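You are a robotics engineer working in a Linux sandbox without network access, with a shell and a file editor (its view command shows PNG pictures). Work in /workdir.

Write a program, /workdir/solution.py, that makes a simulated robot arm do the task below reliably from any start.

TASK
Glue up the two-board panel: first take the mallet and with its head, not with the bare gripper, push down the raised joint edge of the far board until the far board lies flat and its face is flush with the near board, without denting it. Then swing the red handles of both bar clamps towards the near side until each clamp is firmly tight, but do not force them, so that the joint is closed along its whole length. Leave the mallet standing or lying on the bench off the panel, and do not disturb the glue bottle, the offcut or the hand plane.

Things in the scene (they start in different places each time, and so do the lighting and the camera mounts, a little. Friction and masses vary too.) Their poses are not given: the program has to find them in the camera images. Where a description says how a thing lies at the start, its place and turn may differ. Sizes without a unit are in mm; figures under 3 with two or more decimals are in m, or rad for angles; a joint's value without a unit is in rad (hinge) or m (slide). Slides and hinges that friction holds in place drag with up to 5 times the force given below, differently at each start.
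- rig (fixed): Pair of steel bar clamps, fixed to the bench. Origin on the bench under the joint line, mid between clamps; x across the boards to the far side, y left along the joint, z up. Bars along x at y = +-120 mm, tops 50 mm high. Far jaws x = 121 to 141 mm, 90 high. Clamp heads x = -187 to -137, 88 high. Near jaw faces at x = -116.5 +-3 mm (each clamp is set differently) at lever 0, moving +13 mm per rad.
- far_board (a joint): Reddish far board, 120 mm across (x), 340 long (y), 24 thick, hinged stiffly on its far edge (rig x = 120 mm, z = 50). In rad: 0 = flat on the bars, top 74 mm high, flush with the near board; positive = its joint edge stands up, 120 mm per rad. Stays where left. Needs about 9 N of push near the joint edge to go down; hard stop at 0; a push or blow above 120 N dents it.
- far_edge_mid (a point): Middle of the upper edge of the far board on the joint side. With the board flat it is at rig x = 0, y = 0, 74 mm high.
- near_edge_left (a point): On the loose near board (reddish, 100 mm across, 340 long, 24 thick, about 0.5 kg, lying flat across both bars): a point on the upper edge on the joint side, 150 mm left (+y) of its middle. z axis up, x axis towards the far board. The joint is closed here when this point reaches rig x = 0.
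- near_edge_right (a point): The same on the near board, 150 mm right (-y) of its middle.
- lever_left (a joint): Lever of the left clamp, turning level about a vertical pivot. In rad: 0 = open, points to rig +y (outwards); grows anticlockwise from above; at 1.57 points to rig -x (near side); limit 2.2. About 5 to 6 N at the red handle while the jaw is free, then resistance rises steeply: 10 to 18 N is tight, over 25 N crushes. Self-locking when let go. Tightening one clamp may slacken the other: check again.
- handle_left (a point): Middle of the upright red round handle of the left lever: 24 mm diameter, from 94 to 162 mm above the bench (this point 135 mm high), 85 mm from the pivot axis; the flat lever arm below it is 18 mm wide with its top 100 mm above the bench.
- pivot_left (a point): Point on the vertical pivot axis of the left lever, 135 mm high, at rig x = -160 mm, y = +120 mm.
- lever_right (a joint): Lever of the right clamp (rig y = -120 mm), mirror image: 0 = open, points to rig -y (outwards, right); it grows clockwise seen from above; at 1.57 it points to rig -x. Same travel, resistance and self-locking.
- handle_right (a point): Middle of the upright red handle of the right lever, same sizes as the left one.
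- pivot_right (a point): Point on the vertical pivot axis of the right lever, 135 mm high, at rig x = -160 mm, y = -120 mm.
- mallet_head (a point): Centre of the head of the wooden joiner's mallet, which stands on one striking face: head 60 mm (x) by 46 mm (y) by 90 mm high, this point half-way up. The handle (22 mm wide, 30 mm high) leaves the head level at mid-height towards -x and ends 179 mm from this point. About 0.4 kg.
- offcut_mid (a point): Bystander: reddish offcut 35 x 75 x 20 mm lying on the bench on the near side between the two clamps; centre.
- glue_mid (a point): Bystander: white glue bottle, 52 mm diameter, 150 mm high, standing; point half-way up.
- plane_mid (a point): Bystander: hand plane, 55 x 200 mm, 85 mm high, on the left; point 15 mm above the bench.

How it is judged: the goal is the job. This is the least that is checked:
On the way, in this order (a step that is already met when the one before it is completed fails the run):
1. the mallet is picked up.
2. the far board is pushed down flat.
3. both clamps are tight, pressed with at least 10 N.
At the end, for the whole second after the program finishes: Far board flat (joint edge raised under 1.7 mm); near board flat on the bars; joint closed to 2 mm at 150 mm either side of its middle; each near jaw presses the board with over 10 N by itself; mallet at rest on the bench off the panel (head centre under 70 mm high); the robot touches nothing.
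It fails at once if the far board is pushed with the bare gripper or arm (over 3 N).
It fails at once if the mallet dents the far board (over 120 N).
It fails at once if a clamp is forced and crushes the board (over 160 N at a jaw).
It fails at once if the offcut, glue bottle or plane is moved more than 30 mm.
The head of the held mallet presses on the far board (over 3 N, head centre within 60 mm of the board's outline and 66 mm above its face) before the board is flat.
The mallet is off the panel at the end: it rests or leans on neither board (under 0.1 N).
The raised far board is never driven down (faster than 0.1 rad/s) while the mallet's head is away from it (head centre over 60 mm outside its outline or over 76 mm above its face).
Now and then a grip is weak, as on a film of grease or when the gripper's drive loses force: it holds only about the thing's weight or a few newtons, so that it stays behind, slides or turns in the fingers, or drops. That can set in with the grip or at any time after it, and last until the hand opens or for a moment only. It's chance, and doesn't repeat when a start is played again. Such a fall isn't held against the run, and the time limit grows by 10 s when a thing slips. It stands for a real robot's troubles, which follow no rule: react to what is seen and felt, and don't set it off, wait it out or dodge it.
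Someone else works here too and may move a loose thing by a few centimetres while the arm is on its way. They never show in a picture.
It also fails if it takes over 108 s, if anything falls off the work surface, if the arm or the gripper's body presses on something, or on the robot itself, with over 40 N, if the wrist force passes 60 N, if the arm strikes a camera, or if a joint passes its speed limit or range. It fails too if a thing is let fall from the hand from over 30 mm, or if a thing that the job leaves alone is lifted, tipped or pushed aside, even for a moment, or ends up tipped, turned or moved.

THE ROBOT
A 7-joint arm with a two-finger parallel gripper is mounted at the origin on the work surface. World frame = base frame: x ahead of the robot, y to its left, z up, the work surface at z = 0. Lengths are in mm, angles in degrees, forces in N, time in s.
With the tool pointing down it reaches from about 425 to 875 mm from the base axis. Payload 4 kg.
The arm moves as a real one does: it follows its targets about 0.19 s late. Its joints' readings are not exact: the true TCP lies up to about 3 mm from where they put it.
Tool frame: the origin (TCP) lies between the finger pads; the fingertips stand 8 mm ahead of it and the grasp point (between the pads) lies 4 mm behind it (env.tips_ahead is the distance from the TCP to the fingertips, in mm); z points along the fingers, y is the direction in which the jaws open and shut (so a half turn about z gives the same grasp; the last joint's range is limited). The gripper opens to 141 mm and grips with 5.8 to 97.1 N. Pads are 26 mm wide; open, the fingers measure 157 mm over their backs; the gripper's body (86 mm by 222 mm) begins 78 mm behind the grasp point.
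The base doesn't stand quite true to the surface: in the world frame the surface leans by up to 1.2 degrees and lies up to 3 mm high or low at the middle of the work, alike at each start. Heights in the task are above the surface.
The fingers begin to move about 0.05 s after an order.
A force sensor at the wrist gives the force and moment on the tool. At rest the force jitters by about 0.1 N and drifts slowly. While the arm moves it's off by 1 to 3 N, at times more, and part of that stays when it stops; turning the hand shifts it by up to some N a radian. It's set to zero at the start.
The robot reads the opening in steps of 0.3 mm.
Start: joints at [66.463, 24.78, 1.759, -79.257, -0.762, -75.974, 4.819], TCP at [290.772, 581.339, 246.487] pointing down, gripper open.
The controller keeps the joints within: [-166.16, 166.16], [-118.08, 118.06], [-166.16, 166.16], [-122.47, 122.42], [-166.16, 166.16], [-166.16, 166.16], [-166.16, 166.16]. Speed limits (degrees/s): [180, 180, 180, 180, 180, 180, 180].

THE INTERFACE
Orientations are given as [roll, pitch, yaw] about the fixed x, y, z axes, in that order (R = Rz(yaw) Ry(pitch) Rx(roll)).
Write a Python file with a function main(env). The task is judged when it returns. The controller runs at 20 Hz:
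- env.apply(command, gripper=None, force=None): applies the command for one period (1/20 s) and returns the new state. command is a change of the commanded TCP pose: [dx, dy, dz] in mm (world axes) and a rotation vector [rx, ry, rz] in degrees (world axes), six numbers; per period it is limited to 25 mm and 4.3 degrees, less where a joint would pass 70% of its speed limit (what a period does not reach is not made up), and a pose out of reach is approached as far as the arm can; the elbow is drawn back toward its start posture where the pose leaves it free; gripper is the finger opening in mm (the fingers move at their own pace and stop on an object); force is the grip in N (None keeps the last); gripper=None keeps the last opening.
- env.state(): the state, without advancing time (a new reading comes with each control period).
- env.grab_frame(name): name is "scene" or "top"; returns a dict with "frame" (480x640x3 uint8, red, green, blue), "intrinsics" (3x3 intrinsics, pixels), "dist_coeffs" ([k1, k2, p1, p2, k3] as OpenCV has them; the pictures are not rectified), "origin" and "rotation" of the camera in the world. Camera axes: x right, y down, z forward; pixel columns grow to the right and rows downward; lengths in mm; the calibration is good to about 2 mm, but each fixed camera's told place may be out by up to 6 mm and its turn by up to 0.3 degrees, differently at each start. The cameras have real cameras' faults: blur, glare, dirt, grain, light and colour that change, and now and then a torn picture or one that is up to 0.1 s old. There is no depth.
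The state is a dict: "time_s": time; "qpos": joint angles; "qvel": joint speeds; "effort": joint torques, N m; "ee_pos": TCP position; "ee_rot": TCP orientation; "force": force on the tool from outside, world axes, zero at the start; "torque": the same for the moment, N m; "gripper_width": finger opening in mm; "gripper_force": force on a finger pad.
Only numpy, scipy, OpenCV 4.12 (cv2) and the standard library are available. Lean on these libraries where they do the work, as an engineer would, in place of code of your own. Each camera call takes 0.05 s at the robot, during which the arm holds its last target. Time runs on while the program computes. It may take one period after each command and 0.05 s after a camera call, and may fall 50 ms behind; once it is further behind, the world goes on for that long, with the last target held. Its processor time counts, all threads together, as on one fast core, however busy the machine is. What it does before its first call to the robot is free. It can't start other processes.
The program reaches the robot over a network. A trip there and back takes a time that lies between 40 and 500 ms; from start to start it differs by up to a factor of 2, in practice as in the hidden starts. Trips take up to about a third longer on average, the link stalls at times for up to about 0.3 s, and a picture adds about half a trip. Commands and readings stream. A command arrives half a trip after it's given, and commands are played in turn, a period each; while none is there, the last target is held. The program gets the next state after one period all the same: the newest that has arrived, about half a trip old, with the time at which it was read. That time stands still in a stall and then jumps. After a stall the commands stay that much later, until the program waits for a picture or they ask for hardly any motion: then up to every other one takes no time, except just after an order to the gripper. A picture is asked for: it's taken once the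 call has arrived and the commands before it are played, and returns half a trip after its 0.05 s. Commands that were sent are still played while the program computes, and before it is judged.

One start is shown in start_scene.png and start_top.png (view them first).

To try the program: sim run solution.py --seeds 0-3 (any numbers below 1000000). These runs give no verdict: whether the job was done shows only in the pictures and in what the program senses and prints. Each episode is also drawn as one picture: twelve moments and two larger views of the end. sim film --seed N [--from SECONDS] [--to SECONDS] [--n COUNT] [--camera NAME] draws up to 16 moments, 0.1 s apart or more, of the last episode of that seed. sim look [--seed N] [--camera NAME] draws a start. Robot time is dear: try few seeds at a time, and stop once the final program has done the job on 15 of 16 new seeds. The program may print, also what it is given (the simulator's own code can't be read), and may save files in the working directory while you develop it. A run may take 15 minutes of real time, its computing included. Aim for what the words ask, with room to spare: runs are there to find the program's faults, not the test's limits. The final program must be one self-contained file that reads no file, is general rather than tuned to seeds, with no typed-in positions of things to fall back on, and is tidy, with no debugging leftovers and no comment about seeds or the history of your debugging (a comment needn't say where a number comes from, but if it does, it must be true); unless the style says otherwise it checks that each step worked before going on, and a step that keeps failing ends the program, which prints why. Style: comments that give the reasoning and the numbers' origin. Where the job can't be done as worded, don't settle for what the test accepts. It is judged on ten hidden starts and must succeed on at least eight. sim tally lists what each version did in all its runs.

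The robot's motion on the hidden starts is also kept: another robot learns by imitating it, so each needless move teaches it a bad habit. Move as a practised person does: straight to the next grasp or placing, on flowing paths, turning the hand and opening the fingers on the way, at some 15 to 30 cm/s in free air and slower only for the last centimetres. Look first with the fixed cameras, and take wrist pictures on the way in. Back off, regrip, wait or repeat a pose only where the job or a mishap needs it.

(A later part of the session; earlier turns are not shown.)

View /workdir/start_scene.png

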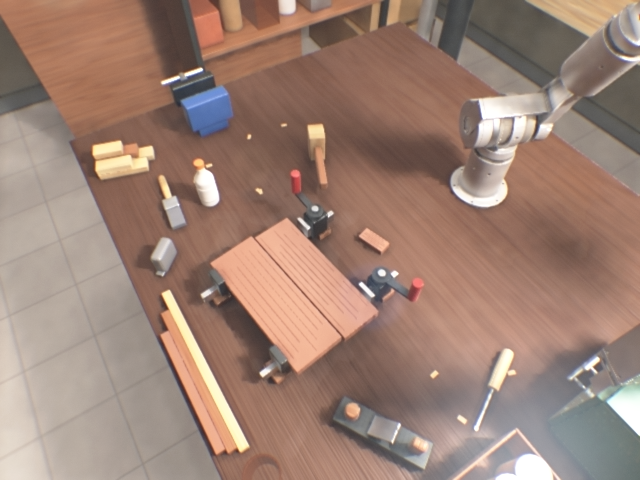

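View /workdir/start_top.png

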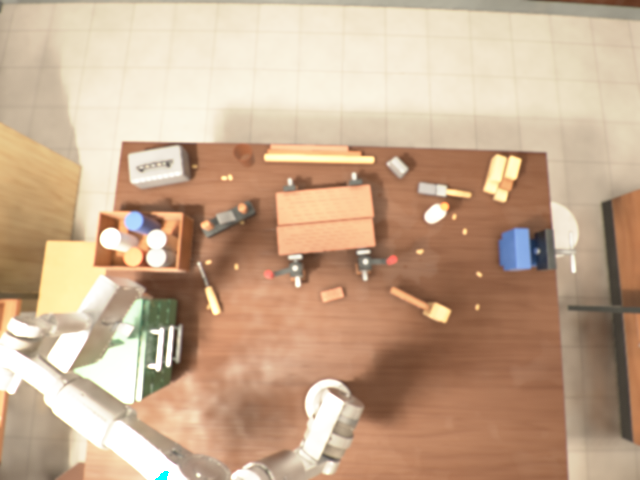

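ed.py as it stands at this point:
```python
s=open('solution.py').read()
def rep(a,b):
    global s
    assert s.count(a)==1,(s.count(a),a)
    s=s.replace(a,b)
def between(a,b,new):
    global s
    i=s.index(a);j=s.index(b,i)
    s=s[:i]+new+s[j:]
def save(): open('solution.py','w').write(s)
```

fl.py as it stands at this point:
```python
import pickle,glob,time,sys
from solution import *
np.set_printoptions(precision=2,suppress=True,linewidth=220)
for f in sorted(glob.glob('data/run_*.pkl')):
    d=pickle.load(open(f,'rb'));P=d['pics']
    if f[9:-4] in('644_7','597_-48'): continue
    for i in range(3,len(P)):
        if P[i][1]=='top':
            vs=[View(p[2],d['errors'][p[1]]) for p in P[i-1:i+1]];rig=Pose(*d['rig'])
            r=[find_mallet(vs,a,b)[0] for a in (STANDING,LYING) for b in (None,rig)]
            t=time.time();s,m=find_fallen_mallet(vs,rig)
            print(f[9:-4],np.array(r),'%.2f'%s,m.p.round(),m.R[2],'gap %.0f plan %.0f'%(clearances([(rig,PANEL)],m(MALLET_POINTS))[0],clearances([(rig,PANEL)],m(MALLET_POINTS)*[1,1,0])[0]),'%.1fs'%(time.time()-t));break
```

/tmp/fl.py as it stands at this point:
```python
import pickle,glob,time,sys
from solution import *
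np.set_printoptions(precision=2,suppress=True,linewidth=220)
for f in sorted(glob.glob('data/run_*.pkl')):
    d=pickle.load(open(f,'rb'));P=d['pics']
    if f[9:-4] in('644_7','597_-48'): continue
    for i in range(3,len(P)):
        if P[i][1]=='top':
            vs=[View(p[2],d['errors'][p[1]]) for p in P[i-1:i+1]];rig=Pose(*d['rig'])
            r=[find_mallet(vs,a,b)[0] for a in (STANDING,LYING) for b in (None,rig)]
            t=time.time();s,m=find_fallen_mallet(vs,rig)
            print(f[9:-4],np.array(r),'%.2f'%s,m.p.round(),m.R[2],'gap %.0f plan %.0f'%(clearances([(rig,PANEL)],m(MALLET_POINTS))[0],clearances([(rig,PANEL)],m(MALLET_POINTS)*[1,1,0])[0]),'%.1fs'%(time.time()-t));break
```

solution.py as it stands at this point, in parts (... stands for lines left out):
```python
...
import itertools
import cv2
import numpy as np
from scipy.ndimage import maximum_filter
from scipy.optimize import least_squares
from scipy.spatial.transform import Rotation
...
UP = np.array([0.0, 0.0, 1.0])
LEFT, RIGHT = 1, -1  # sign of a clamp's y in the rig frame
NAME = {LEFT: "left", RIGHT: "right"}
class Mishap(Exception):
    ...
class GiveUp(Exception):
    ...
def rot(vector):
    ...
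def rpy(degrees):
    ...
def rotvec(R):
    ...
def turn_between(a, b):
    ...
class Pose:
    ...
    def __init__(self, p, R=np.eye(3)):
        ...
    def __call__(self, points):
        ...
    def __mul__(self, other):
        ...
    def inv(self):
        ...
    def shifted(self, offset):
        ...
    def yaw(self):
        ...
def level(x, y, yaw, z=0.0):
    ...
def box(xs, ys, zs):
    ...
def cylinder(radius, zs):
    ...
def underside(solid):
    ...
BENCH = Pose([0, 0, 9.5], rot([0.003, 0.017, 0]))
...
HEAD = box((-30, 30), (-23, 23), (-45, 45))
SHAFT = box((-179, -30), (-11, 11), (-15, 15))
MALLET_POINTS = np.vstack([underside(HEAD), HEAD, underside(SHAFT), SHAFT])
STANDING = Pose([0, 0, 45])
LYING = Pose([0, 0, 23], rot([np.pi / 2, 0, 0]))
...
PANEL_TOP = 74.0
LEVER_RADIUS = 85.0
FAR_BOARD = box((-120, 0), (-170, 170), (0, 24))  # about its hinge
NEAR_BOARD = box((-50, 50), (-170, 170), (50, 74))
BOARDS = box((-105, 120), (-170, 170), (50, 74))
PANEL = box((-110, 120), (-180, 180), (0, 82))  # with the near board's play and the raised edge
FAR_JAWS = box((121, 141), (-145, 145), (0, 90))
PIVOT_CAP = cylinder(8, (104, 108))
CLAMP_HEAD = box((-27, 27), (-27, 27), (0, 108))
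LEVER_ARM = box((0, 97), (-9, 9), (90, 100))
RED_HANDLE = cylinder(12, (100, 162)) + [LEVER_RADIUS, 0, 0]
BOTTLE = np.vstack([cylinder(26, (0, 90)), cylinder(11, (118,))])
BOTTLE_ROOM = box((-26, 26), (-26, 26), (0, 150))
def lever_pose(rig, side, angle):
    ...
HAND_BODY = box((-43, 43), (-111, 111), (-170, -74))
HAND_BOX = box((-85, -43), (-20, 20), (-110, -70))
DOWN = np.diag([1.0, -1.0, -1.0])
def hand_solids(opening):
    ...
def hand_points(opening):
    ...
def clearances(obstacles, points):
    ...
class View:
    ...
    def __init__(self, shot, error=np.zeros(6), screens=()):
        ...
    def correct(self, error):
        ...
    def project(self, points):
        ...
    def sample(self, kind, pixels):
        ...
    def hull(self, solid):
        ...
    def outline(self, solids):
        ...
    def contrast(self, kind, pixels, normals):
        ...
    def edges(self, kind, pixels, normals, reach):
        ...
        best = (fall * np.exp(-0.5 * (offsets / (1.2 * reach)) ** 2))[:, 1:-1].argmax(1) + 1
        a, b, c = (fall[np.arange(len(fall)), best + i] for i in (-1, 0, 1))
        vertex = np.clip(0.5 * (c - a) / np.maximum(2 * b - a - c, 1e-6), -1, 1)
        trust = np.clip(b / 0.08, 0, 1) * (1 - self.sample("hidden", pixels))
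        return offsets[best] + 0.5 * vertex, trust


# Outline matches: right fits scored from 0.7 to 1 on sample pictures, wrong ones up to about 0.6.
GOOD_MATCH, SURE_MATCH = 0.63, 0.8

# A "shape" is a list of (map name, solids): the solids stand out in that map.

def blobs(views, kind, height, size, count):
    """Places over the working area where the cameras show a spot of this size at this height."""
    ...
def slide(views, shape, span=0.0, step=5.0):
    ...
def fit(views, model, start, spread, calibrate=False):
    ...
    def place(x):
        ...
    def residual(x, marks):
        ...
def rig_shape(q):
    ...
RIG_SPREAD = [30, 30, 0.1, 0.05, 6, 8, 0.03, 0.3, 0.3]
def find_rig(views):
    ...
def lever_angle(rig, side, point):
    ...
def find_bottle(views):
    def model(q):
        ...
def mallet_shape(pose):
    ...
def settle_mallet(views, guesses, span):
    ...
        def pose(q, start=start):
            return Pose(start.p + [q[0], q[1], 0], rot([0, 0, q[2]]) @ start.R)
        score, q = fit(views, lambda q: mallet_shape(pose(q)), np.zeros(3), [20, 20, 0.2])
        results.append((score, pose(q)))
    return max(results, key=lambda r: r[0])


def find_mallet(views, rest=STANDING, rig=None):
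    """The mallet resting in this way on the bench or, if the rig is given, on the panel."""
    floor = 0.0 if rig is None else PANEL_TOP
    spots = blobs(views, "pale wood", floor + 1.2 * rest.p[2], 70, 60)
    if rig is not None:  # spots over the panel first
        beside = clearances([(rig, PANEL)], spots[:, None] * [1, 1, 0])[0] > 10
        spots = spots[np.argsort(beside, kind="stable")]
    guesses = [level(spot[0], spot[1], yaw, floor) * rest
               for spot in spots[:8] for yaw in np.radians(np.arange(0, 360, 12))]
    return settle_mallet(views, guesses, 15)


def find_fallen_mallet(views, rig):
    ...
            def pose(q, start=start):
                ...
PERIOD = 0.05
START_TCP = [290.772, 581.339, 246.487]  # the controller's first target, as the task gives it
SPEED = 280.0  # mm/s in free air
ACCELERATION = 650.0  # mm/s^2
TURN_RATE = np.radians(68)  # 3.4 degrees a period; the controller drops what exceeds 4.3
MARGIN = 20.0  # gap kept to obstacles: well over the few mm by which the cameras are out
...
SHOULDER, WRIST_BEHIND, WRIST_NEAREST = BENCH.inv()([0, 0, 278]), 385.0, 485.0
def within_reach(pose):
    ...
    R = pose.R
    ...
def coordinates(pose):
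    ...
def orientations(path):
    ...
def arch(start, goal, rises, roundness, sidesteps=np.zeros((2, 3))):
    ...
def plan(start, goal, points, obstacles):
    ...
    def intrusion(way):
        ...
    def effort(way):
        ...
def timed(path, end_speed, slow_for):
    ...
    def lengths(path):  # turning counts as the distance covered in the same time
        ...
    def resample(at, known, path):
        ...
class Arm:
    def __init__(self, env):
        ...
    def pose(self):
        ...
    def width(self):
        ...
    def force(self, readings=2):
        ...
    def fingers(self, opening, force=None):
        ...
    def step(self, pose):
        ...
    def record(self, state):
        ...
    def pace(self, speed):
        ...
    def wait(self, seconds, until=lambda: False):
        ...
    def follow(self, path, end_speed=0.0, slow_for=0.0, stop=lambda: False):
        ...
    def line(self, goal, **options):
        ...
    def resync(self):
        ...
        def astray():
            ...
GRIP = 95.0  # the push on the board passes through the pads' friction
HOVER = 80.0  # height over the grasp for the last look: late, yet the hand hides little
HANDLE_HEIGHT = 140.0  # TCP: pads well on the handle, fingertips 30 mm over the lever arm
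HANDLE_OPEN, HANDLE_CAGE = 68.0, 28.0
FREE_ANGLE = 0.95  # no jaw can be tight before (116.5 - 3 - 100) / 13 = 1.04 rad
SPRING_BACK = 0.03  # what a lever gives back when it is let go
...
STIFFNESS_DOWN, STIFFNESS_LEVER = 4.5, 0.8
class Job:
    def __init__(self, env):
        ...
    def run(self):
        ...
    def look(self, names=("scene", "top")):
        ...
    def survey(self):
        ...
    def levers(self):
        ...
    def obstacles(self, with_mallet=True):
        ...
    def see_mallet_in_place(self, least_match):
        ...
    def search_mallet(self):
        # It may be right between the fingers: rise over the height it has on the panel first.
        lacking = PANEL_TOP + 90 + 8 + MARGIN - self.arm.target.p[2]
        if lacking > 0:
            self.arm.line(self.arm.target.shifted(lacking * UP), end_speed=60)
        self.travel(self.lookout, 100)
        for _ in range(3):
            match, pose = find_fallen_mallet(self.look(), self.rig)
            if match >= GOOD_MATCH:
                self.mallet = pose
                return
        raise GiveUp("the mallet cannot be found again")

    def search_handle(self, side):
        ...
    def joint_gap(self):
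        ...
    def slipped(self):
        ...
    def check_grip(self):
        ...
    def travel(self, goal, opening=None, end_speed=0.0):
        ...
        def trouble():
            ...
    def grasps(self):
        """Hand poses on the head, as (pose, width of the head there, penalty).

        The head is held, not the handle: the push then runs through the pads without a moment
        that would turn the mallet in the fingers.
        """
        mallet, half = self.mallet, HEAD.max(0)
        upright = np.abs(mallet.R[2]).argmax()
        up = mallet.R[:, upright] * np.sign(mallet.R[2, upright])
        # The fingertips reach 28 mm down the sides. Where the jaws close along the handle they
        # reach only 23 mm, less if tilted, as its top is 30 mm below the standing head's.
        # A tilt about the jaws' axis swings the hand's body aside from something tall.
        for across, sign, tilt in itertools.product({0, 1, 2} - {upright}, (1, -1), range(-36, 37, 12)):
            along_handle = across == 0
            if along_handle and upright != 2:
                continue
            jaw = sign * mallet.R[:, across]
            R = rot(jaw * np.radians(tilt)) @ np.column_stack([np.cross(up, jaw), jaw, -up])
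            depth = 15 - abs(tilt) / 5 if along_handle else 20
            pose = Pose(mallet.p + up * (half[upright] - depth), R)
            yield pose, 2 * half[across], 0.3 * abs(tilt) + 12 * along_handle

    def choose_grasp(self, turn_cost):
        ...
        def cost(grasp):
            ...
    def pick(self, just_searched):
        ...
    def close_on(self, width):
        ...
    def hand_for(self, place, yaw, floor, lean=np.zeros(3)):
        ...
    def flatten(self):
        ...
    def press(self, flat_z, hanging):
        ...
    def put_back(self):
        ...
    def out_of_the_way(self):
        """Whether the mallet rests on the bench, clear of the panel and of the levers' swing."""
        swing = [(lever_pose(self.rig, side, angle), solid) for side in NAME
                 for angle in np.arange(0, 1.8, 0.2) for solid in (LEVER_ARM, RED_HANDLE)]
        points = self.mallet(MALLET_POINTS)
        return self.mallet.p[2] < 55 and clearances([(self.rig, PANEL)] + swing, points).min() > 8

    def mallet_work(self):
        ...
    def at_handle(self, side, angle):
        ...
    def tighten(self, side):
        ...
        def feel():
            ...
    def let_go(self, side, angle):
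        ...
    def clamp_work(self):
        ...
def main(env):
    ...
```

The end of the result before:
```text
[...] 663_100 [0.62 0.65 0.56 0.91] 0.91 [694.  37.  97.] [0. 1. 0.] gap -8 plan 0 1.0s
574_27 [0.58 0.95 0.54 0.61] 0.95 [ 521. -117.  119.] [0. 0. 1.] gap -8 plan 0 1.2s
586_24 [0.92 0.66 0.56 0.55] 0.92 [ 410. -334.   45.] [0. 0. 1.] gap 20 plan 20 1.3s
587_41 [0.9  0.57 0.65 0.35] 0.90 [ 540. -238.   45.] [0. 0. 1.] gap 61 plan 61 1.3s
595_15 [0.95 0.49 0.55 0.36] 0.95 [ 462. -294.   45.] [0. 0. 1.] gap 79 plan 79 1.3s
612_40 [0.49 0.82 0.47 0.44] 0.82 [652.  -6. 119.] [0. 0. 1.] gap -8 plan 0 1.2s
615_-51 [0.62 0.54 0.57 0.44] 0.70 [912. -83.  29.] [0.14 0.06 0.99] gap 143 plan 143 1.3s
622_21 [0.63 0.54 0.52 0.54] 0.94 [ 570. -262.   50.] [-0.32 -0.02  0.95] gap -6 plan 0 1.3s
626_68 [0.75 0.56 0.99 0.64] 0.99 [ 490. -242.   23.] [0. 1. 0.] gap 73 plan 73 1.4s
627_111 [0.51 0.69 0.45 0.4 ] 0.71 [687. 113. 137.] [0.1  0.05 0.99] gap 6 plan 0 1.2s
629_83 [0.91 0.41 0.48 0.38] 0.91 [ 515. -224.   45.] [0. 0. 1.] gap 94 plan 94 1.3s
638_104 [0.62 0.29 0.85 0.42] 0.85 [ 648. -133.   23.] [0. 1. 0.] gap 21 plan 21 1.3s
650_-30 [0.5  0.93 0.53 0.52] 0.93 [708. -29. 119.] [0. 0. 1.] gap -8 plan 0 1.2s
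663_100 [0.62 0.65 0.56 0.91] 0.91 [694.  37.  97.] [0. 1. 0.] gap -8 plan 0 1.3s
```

```bash
cd /workdir; python3 - <<'E'
from ed import *
between("def find_mallet","\n\n# ------",'''def find_mallet(views, rest=STANDING, region=None):
    """The mallet resting in this way, at any heading, anywhere or over the region (pose, box)."""
    spots = blobs(views, "pale wood", rest.p[2] + 8, 70, 60)  # it is seen from above its centre
    if region is not None:  # spots inside it come first
        outside = clearances([region], spots[:, None] * [1, 1, 0])[0] > 0
        spots = spots[np.argsort(outside, kind="stable")]
    guesses = [level(spot[0], spot[1], yaw) * rest
               for spot in spots[:8] for yaw in np.radians(np.arange(0, 360, 12))]
    return settle_mallet(views, guesses, 15)


def find_fallen_mallet(views, rig, origin):
    """After a fall it may stand or lie, on the bench or on the panel, or lean on something.

    It can only be near the way from origin to the rig, which rules out other wood on the bench.
    """
    way = rig.p - origin
    route = (level(*origin[:2], np.arctan2(way[1], way[0])),
             box((-200, np.hypot(*way[:2]) + 200), (-200, 200), (-1, 1)))
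    found = [find_mallet(views, rest.shifted(floor * UP), region) for rest in (STANDING, LYING)
             for floor, region in ((0, route), (PANEL_TOP, (rig, PANEL)))]
    best = max(found, key=lambda f: f[0])
    if best[0] >= SURE_MATCH:
        return best
    # Head on the bench and handle propped up; then let every guess tilt freely.
    for rest, pitch in itertools.product((STANDING, LYING), (0.25, 0.5)):
        R = rot([0, pitch, 0]) @ rest.R
        found.append(find_mallet(views, Pose([0, 0, -(HEAD @ R[2]).min()], R), route))
    for _, start in found:
        def pose(q, start=start):
            return Pose(start.p + q[:3], rot(q[3:]) @ start.R)
        q = np.zeros(6)
        for _ in range(2):
            match, q = fit(views, lambda q: mallet_shape(pose(q)), q, [15, 15, 15, 0.3, 0.3, 0.3])
        if match > max(best[0], SURE_MATCH):  # with six free parameters much else fits fairly well
            best = match, pose(q)
    return best
''')
rep("find_fallen_mallet(self.look(), self.rig)","find_fallen_mallet(self.look(), self.rig, (self.home or self.mallet).p)")
rep('''        return self.mallet.p[2] < 55 and clearances([(self.rig, PANEL)] + swing, points).min() > 8
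''','''        # The panel is judged in plan view: a handle above it may be resting on it.
        return (self.mallet.p[2] < 55 and clearances(swing, points).min() > 8
                and clearances([(self.rig, PANEL)], points * [1, 1, 0])[0] > 8)
''')
save()
E
sed -i "s/            r=\[find_mallet.*/            r=[]/; s/find_fallen_mallet(vs,rig)/find_fallen_mallet(vs,rig,d['home'][0])/" fl.py; OMP_NUM_THREADS=1 python3 fl.py
. mk.sh; mk "[('drop','back',27)]"; sim run dev.py --seeds 47 | grep -v drawn;  mk "[('drop','out',17),('drop','out',24),('drop','back',23),('drop','out',30)]"; sim run dev.py --seeds 52-57 | grep -v -E "drawn|clamp:"
```

```text
574_27 [] 0.95 [ 521. -117.  119.] [0. 0. 1.] gap -8 plan 0 1.1s
586_24 [] 0.92 [ 410. -334.   45.] [0. 0. 1.] gap 20 plan 20 1.1s
587_41 [] 0.90 [ 540. -238.   45.] [0. 0. 1.] gap 61 plan 61 1.1s
595_15 [] 0.95 [ 462. -294.   45.] [0. 0. 1.] gap 79 plan 79 1.1s
612_40 [] 0.82 [652.  -6. 119.] [0. 0. 1.] gap -8 plan 0 1.1s
615_-51 [] 0.84 [ 557. -359.   47.] [-0.27 -0.01  0.96] gap -9 plan 0 2.3s
622_21 [] 0.99 [ 570. -262.   50.] [-0.34 -0.01  0.94] gap -5 plan 0 2.2s
626_68 [] 0.99 [ 490. -242.   23.] [0. 1. 0.] gap 73 plan 73 1.0s
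627_111 [] 0.69 [684. 109. 119.] [0. 0. 1.] gap -8 plan 0 2.2s
629_83 [] 0.91 [ 515. -224.   45.] [0. 0. 1.] gap 94 plan 94 1.0s
638_104 [] 0.85 [ 648. -133.   23.] [0. 1. 0.] gap 21 plan 21 1.0s
650_-30 [] 0.93 [708. -29. 119.] [0. 0. 1.] gap -8 plan 0 1.0s
663_100 [] 0.91 [694.  37.  97.] [0. 1. 0.] gap -8 plan 0 1.1s
seed 47: ran (53.28 s, 2.09 s of it while the program computed)
  peaks (forces smoothed over 0.04 s; joint_speed as a share of its limit): {'wrist_N': 24.9, 'joint_speed': 0.56}
  printed:
    13.8 far board on its stop, pressed with 27 N
    15.4 INJECT drop back 27 [ 559. -342.  177.]
    16.2 the mallet slipped out of the fingers
    39.3 right clamp: 13.4 N at 1.30 rad (free swing 7.2 N)
    45.8 left clamp: 14.0 N at 1.30 rad (free swing 7.1 N)
    50.1 right clamp: 13.7 N at 1.31 rad (free swing 7.2 N)
    51.3 done
    tag 615_-51
1 run
seed 52: ran (43.72 s, 2.17 s of it while the program computed)
  peaks (forces smoothed over 0.04 s; joint_speed as a share of its limit): {'wrist_N': 28.57, 'joint_speed': 0.55}
  printed:
    13.2 far board on its stop, pressed with 26 N
    14.5 INJECT drop back 23 [536. -64. 256.]
    15.3 the mallet slipped out of the fingers
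    41.7 done
    tag 627_67
seed 53: ran (57.07 s, 1.27 s of it while the program computed)
  peaks (forces smoothed over 0.04 s; joint_speed as a share of its limit): {'wrist_N': 25.1, 'joint_speed': 0.55}
  printed:
    8.2 INJECT drop out 17 [ 453. -275.  175.]
    9.0 the mallet slipped out of the fingers
    21.3 the mallet slipped out of the fingers
    30.7 far board on its stop, pressed with 26 N
    54.9 done
    tag 601_54
seed 54: ran (30.12 s, 5.95 s of it while the program computed)
  peaks (forces smoothed over 0.04 s; joint_speed as a share of its limit): {'wrist_N': 24.58, 'joint_speed': 0.21}; upsets: ['mallet was moved 30 mm at 4.7 s']
  printed:
    14.8 far board on its stop, pressed with 26 N
    16.2 INJECT drop back 23 [ 584. -133.  178.]
    16.9 the mallet slipped out of the fingers
    21.4 stopped: the mallet cannot be found again
    tag 634_100
seed 55: ran (22.48 s, 5.97 s of it while the program computed)
  peaks (forces smoothed over 0.04 s; joint_speed as a share of its limit): {'wrist_N': 6.44, 'joint_speed': 0.2}; upsets: ['mallet was moved 21 mm at 4.7 s']
  printed:
    9.0 INJECT drop out 24 [ 554. -289.  184.]
    10.0 the mallet slipped out of the fingers
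    13.3 stopped: the mallet cannot be found again
    tag 629_-3
seed 56: ran (52.66 s, 1.26 s of it while the program computed)
  peaks (forces smoothed over 0.04 s; joint_speed as a share of its limit): {'wrist_N': 23.68, 'joint_speed': 0.57}
  printed:
    8.2 INJECT drop out 24 [ 500. -223.  250.]
    9.2 the mallet slipped out of the fingers
    26.5 far board on its stop, pressed with 26 N
    50.7 done
    tag 627_62
seed 57: ran (45.98 s, 1.33 s of it while the program computed)
  peaks (forces smoothed over 0.04 s; joint_speed as a share of its limit): {'wrist_N': 24.34, 'joint_speed': 0.53}
  printed:
    7.5 the mallet slipped out of the fingers
    16.8 far board on its stop, pressed with 26 N
    18.2 INJECT drop back 23 [ 518. -149.  178.]
    19.0 the mallet slipped out of the fingers
    44.0 done
    tag 599_62
6 run
```

```bash
cd /workdir; python3 - <<'E'
import pickle,cv2,numpy as np
L=lambda t:pickle.load(open('data/run_%s.pkl'%t,'rb'))['pics']
c=lambda f:cv2.resize(f['frame'][60:400,150:490],None,fx=1.5,fy=1.5,interpolation=cv2.INTER_CUBIC)
t=lambda f:cv2.resize(f['frame'][160:330,290:460],None,fx=3,fy=3,interpolation=cv2.INTER_CUBIC)
a=[c(L(x)[-1][2]) for x in('615_-51','627_67','601_54','599_62')]
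b=[g(L(x)[i][2]) for x in('634_100','629_-3') for g,i in((c,-1),(t,-2))]
cv2.imwrite('pics/z.png',np.vstack([np.hstack(a),np.hstack(b)])[...,::-1])
E
```

View /workdir/pics/z.png

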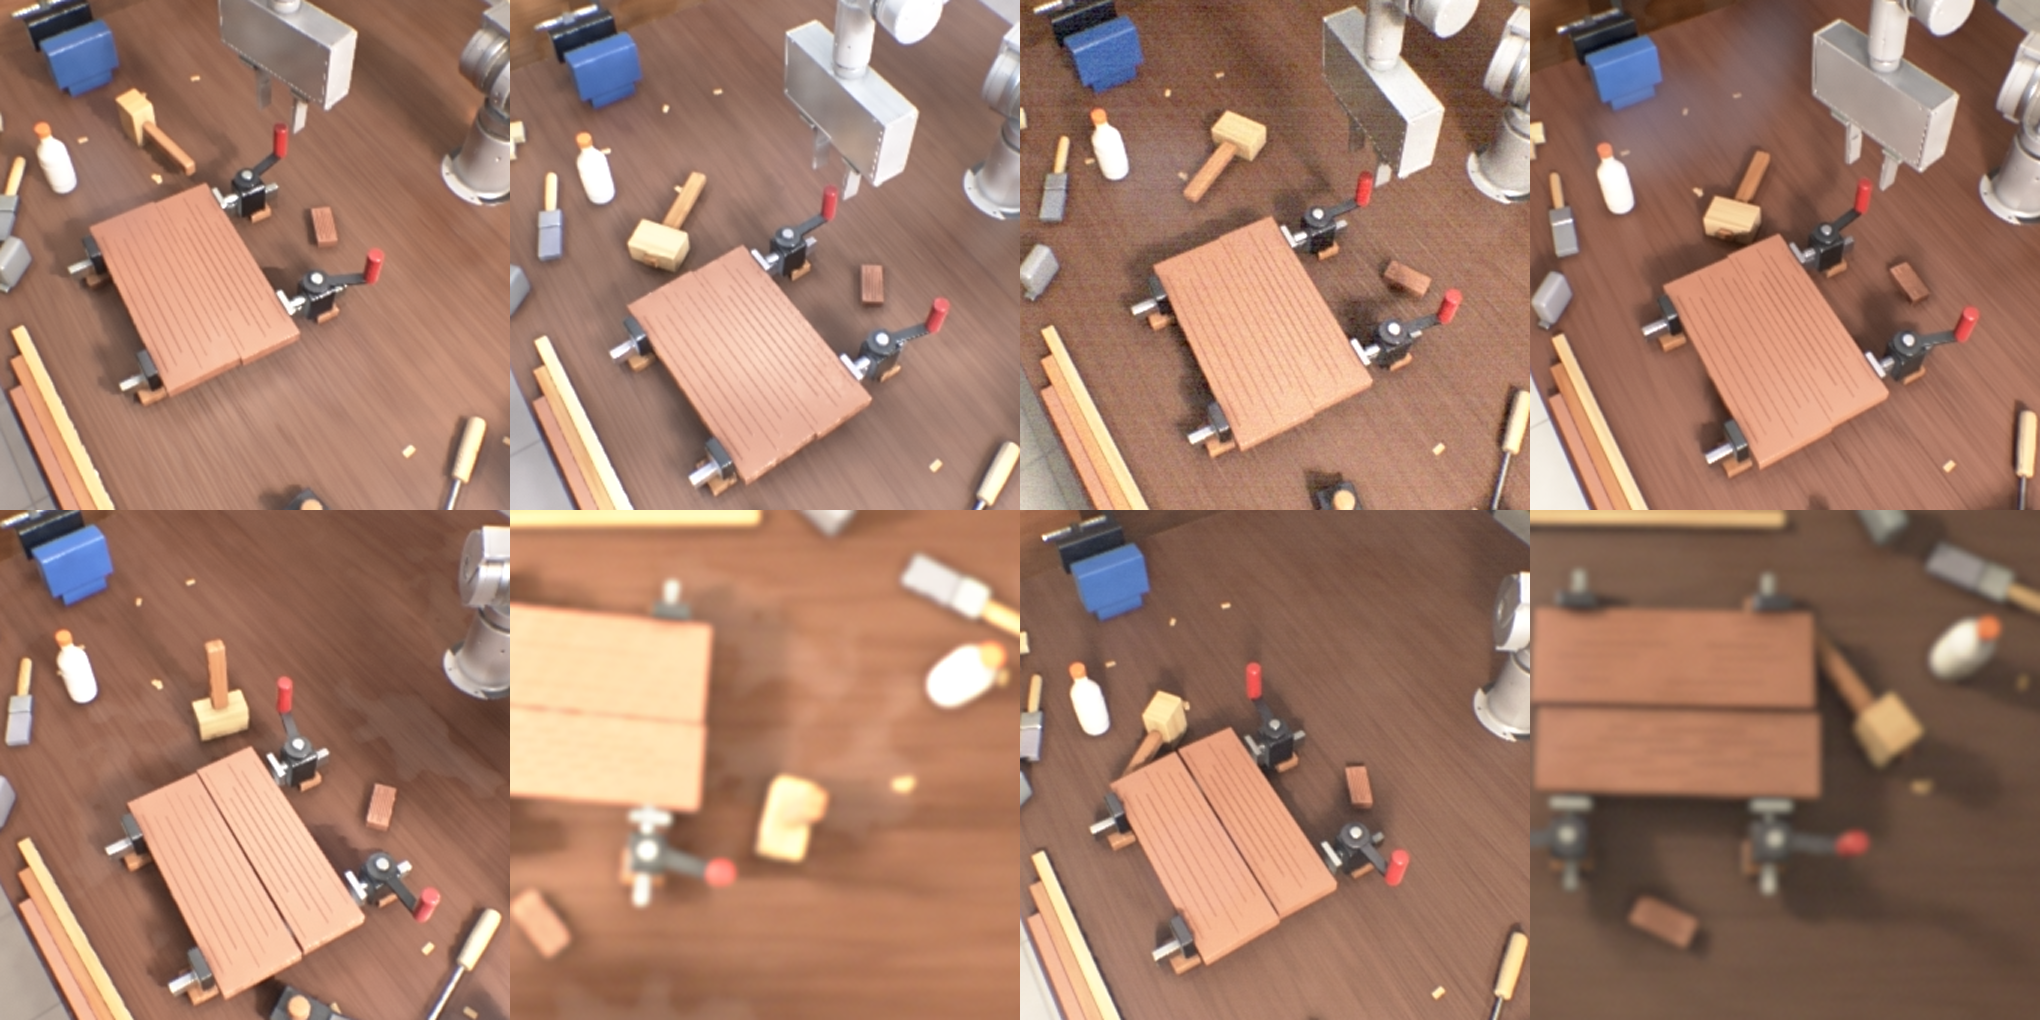

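```bash
cd /workdir; python3 - <<'E'
from ed import *
rep('''    # Head on the bench and handle propped up; then let every guess tilt freely.
    for rest, pitch in itertools.product((STANDING, LYING), (0.25, 0.5)):
''','''    # Head on the bench and handle tipped down, propped up or on end; then every guess tilts freely.
    for rest, pitch in [*itertools.product((STANDING, LYING), (-0.15, 0.25, 0.5)), (LYING, np.pi / 2)]:
''')
rep('''        up = mallet.R[:, upright] * np.sign(mallet.R[2, upright])
''','''        if upright == 0:
            raise GiveUp("the mallet stands on end, and its handle keeps the hand from the head")
        up = mallet.R[:, upright] * np.sign(mallet.R[2, upright])
''')
save()
E
OMP_NUM_THREADS=1 python3 fl.py
```

```text
574_27 [] 0.95 [ 521. -117.  119.] [0. 0. 1.] gap -8 plan 0 0.9s
586_24 [] 0.92 [ 410. -334.   45.] [0. 0. 1.] gap 20 plan 20 1.0s
587_41 [] 0.90 [ 540. -238.   45.] [0. 0. 1.] gap 61 plan 61 1.0s
595_15 [] 0.95 [ 462. -294.   45.] [0. 0. 1.] gap 79 plan 79 1.0s
599_62 [] 0.91 [ 532. -211.   23.] [0. 1. 0.] gap 43 plan 43 1.0s
601_54 [] 0.97 [ 495. -344.   23.] [0. 1. 0.] gap 107 plan 107 0.9s
612_40 [] 0.82 [652.  -6. 119.] [0. 0. 1.] gap -8 plan 0 0.9s
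615_-51 [] 0.85 [ 557. -356.   47.] [-0.27 -0.01  0.96] gap -8 plan 0 2.8s
622_21 [] 0.99 [ 570. -262.   50.] [-0.34 -0.01  0.94] gap -5 plan 0 2.9s
626_68 [] 0.99 [ 490. -242.   23.] [0. 1. 0.] gap 73 plan 73 1.0s
627_111 [] 0.69 [684. 109. 119.] [0. 0. 1.] gap -8 plan 0 2.9s
627_62 [] 0.82 [ 511. -307.   23.] [0. 1. 0.] gap 141 plan 141 1.0s
627_67 [] 0.90 [ 643. -207.   50.] [0.17 0.94 0.31] gap 37 plan 37 2.9s
629_-3 [] 0.63 [ 609. -269.   45.] [0. 0. 1.] gap -18 plan 0 2.8s
629_83 [] 0.91 [ 515. -224.   45.] [0. 0. 1.] gap 94 plan 94 1.0s
634_100 [] 0.98 [ 502. -173.   33.] [-1.   -0.03 -0.01] gap 75 plan 75 3.0s
638_104 [] 0.85 [ 648. -133.   23.] [0. 1. 0.] gap 21 plan 21 1.0s
650_-30 [] 0.93 [708. -29. 119.] [0. 0. 1.] gap -8 plan 0 0.9s
663_100 [] 0.91 [694.  37.  97.] [0. 1. 0.] gap -8 plan 0 0.9s
```

```bash
cd /workdir; python3 - <<'E'
from ed import *
rep("# Outline matches: right fits scored from 0.7 to 1 on sample pictures, wrong ones up to about 0.6.","# Outline matches: on sample pictures right fits mostly scored over 0.8 (down to 0.7 when dazzled\n# or half hidden), and wrong ones mostly under 0.63.")
save()
E
sim run solution.py --seeds 2000-2015 > final.txt; grep -v -E "drawn|printed" final.txt | sed 's/(forces smoothed.*limit)//'; python3 - <<'E'
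import re,cv2,numpy as np
fs=re.findall(r'picture: (\S+)',open('final.txt').read());print(len(fs))
ims=[cv2.resize(cv2.imread(f)[760:1060,720:1080],None,fx=1.38,fy=1.38,interpolation=cv2.INTER_CUBIC) for f in fs]
while len(ims)%4: ims.append(ims[0]*0)
cv2.imwrite('pics/z.png',np.vstack([np.hstack(ims[i:i+4]) for i in range(0,len(ims),4)]))
E
sim tally solution.py | tail -8
```

View /workdir/pics/z.png

```text
seed 2000: ran (41.82 s, 0.38 s of it while the program computed)
  peaks : {'wrist_N': 24.29, 'joint_speed': 0.56}; upsets: ['mallet was moved 18 mm at 4.5 s']
    far board on its stop, pressed with 26 N
    right clamp: 13.0 N at 1.26 rad (free swing 6.1 N)
    left clamp: 14.7 N at 1.59 rad (free swing 7.9 N)
    right clamp: 12.3 N at 1.25 rad (free swing 6.1 N)
    done
seed 2001: ran (38.83 s, 0.46 s of it while the program computed)
  peaks : {'wrist_N': 24.54, 'joint_speed': 0.53}
    far board on its stop, pressed with 27 N
    right clamp: 13.8 N at 1.24 rad (free swing 6.4 N)
    left clamp: 13.4 N at 1.45 rad (free swing 7.4 N)
    right clamp: 13.1 N at 1.25 rad (free swing 6.4 N)
    done
seed 2002: ran (39.88 s, 0.38 s of it while the program computed)
  peaks : {'wrist_N': 25.63, 'joint_speed': 0.54}
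    far board on its stop, pressed with 26 N
    right clamp: 13.2 N at 1.20 rad (free swing 6.3 N)
    left clamp: 12.9 N at 1.57 rad (free swing 6.8 N)
    right clamp: 12.4 N at 1.19 rad (free swing 6.3 N)
    done
seed 2003: ran (40.83 s, 0.42 s of it while the program computed)
  peaks : {'wrist_N': 24.73, 'joint_speed': 0.56}
    far board on its stop, pressed with 26 N
    right clamp: 12.5 N at 1.25 rad (free swing 5.7 N)
    left clamp: 13.3 N at 1.59 rad (free swing 6.8 N)
    right clamp: 12.4 N at 1.25 rad (free swing 5.7 N)
    done
seed 2004: ran (38.33 s, 0.6 s of it while the program computed)
  peaks : {'wrist_N': 23.18, 'joint_speed': 0.55}; upsets: ['mallet was moved 35 mm at 4.2 s']
    far board on its stop, pressed with 26 N
    right clamp: 13.4 N at 1.31 rad (free swing 7.1 N)
    left clamp: 12.7 N at 1.42 rad (free swing 6.6 N)
    right clamp: 13.2 N at 1.31 rad (free swing 7.1 N)
    done
seed 2005: ran (40.45 s, 0.39 s of it while the program computed)
  peaks : {'wrist_N': 23.85, 'joint_speed': 0.56}; upsets: ['mallet was moved 27 mm at 4.5 s']
    far board on its stop, pressed with 26 N
    right clamp: 14.4 N at 1.45 rad (free swing 7.4 N)
    left clamp: 14.5 N at 1.66 rad (free swing 7.6 N)
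    right clamp: 13.5 N at 1.46 rad (free swing 7.4 N)
    done
seed 2006: ran (37.66 s, 0.58 s of it while the program computed)
  peaks : {'wrist_N': 34.54, 'joint_speed': 0.56}; upsets: ['mallet was moved 24 mm at 3.6 s']
    far board on its stop, pressed with 26 N
    right clamp: 13.7 N at 1.46 rad (free swing 6.6 N)
    left clamp: 14.9 N at 1.38 rad (free swing 8.4 N)
    right clamp: 13.3 N at 1.49 rad (free swing 6.6 N)
    done
seed 2007: ran (36.85 s, 0.38 s of it while the program computed)
  peaks : {'wrist_N': 24.0, 'joint_speed': 0.6}; upsets: ['mallet was moved 34 mm at 3.8 s']
    far board on its stop, pressed with 26 N
    right clamp: 14.3 N at 1.55 rad (free swing 7.8 N)
    left clamp: 12.0 N at 1.24 rad (free swing 5.5 N)
    right clamp: 14.2 N at 1.54 rad (free swing 7.8 N)
    done
seed 2008: ran (39.34 s, 0.32 s of it while the program computed)
  peaks : {'wrist_N': 32.15, 'joint_speed': 0.56}
    far board on its stop, pressed with 27 N
    right clamp: 12.4 N at 1.61 rad (free swing 6.3 N)
    left clamp: 12.8 N at 1.40 rad (free swing 6.5 N)
    right clamp: 13.0 N at 1.64 rad (free swing 6.3 N)
    done
seed 2009: ran (39.09 s, 0.5 s of it while the program computed)
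  peaks : {'wrist_N': 26.19, 'joint_speed': 0.55}; upsets: ['mallet was moved 31 mm at 3.5 s']
    far board on its stop, pressed with 26 N
    right clamp: 12.9 N at 1.38 rad (free swing 6.8 N)
    left clamp: 13.3 N at 1.57 rad (free swing 7.0 N)
    right clamp: 13.4 N at 1.40 rad (free swing 6.8 N)
    done
seed 2010: ran (38.21 s, 0.25 s of it while the program computed)
  peaks : {'wrist_N': 25.36, 'joint_speed': 0.54}
    far board on its stop, pressed with 26 N
    right clamp: 12.5 N at 1.33 rad (free swing 6.2 N)
    left clamp: 14.4 N at 1.32 rad (free swing 7.6 N)
    right clamp: 12.3 N at 1.32 rad (free swing 6.2 N)
    done
seed 2011: ran (37.84 s, 0.26 s of it while the program computed)
  peaks : {'wrist_N': 28.51, 'joint_speed': 0.54}; upsets: ['mallet was moved 30 mm at 4.0 s']
    far board on its stop, pressed with 27 N
    right clamp: 13.3 N at 1.45 rad (free swing 7.0 N)
    left clamp: 13.8 N at 1.49 rad (free swing 7.3 N)
    right clamp: 13.2 N at 1.48 rad (free swing 7.0 N)
    done
seed 2012: ran (37.31 s, 0.45 s of it while the program computed)
  peaks : {'wrist_N': 25.02, 'joint_speed': 0.56}
    far board on its stop, pressed with 27 N
    right clamp: 12.7 N at 1.32 rad (free swing 6.3 N)
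    left clamp: 13.0 N at 1.34 rad (free swing 6.8 N)
    right clamp: 12.5 N at 1.32 rad (free swing 6.3 N)
    done
seed 2013: ran (38.74 s, 0.33 s of it while the program computed)
  peaks : {'wrist_N': 26.73, 'joint_speed': 0.58}; upsets: ['mallet was moved 24 mm at 4.3 s']
    far board on its stop, pressed with 26 N
    right clamp: 13.4 N at 1.56 rad (free swing 6.9 N)
    left clamp: 14.3 N at 1.50 rad (free swing 7.7 N)
    right clamp: 13.1 N at 1.60 rad (free swing 6.9 N)
    done
seed 2014: ran (40.36 s, 0.38 s of it while the program computed)
  peaks : {'wrist_N': 28.11, 'joint_speed': 0.58}; upsets: ['mallet was moved 28 mm at 4.8 s']
    far board on its stop, pressed with 26 N
    right clamp: 12.8 N at 1.37 rad (free swing 6.5 N)
    left clamp: 13.1 N at 1.20 rad (free swing 6.8 N)
    right clamp: 13.0 N at 1.36 rad (free swing 6.5 N)
    done
seed 2015: ran (40.37 s, 0.38 s of it while the program computed)
  peaks : {'wrist_N': 23.84, 'joint_speed': 0.58}; upsets: ['mallet was moved 31 mm at 4.4 s']
    far board on its stop, pressed with 26 N
    right clamp: 12.9 N at 1.68 rad (free swing 6.7 N)
    left clamp: 13.8 N at 1.25 rad (free swing 7.2 N)
    right clamp: 12.8 N at 1.68 rad (free swing 6.7 N)
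    done
16 run
16
version 8, dev.py: 12 runs, on seeds 30,32-42; peak wrist force 34 N, highest fall 0 mm, largest shift of a thing to be left alone 0 mm
version 9, dev.py: 2 runs, on seeds 43-44; peak wrist force 30 N, highest fall 0 mm, largest shift of a thing to be left alone 0 mm
version 10, dev.py: 2 runs, on seeds 43-44; peak wrist force 30 N, highest fall 0 mm, largest shift of a thing to be left alone 0 mm
version 11, dev.py: 7 runs, on seeds 45-51; peak wrist force 46 N, highest fall 159 mm, largest shift of a thing to be left alone 26 mm
version 12, solution.py: 16 runs, on seeds 1000-1015; peak wrist force 31 N, highest fall 0 mm, largest shift of a thing to be left alone 0 mm
version 13, dev.py: 1 runs, on seeds 47; peak wrist force 25 N, highest fall 70 mm, largest shift of a thing to be left alone 0 mm
version 14, dev.py: 6 runs, on seeds 52-57; peak wrist force 29 N, highest fall 121 mm, largest shift of a thing to be left alone 0 mm
version 15, solution.py as it stands: 16 runs, on seeds 2000-2015; peak wrist force 34 N, highest fall 18 mm, largest shift of a thing to be left alone 0 mm
```

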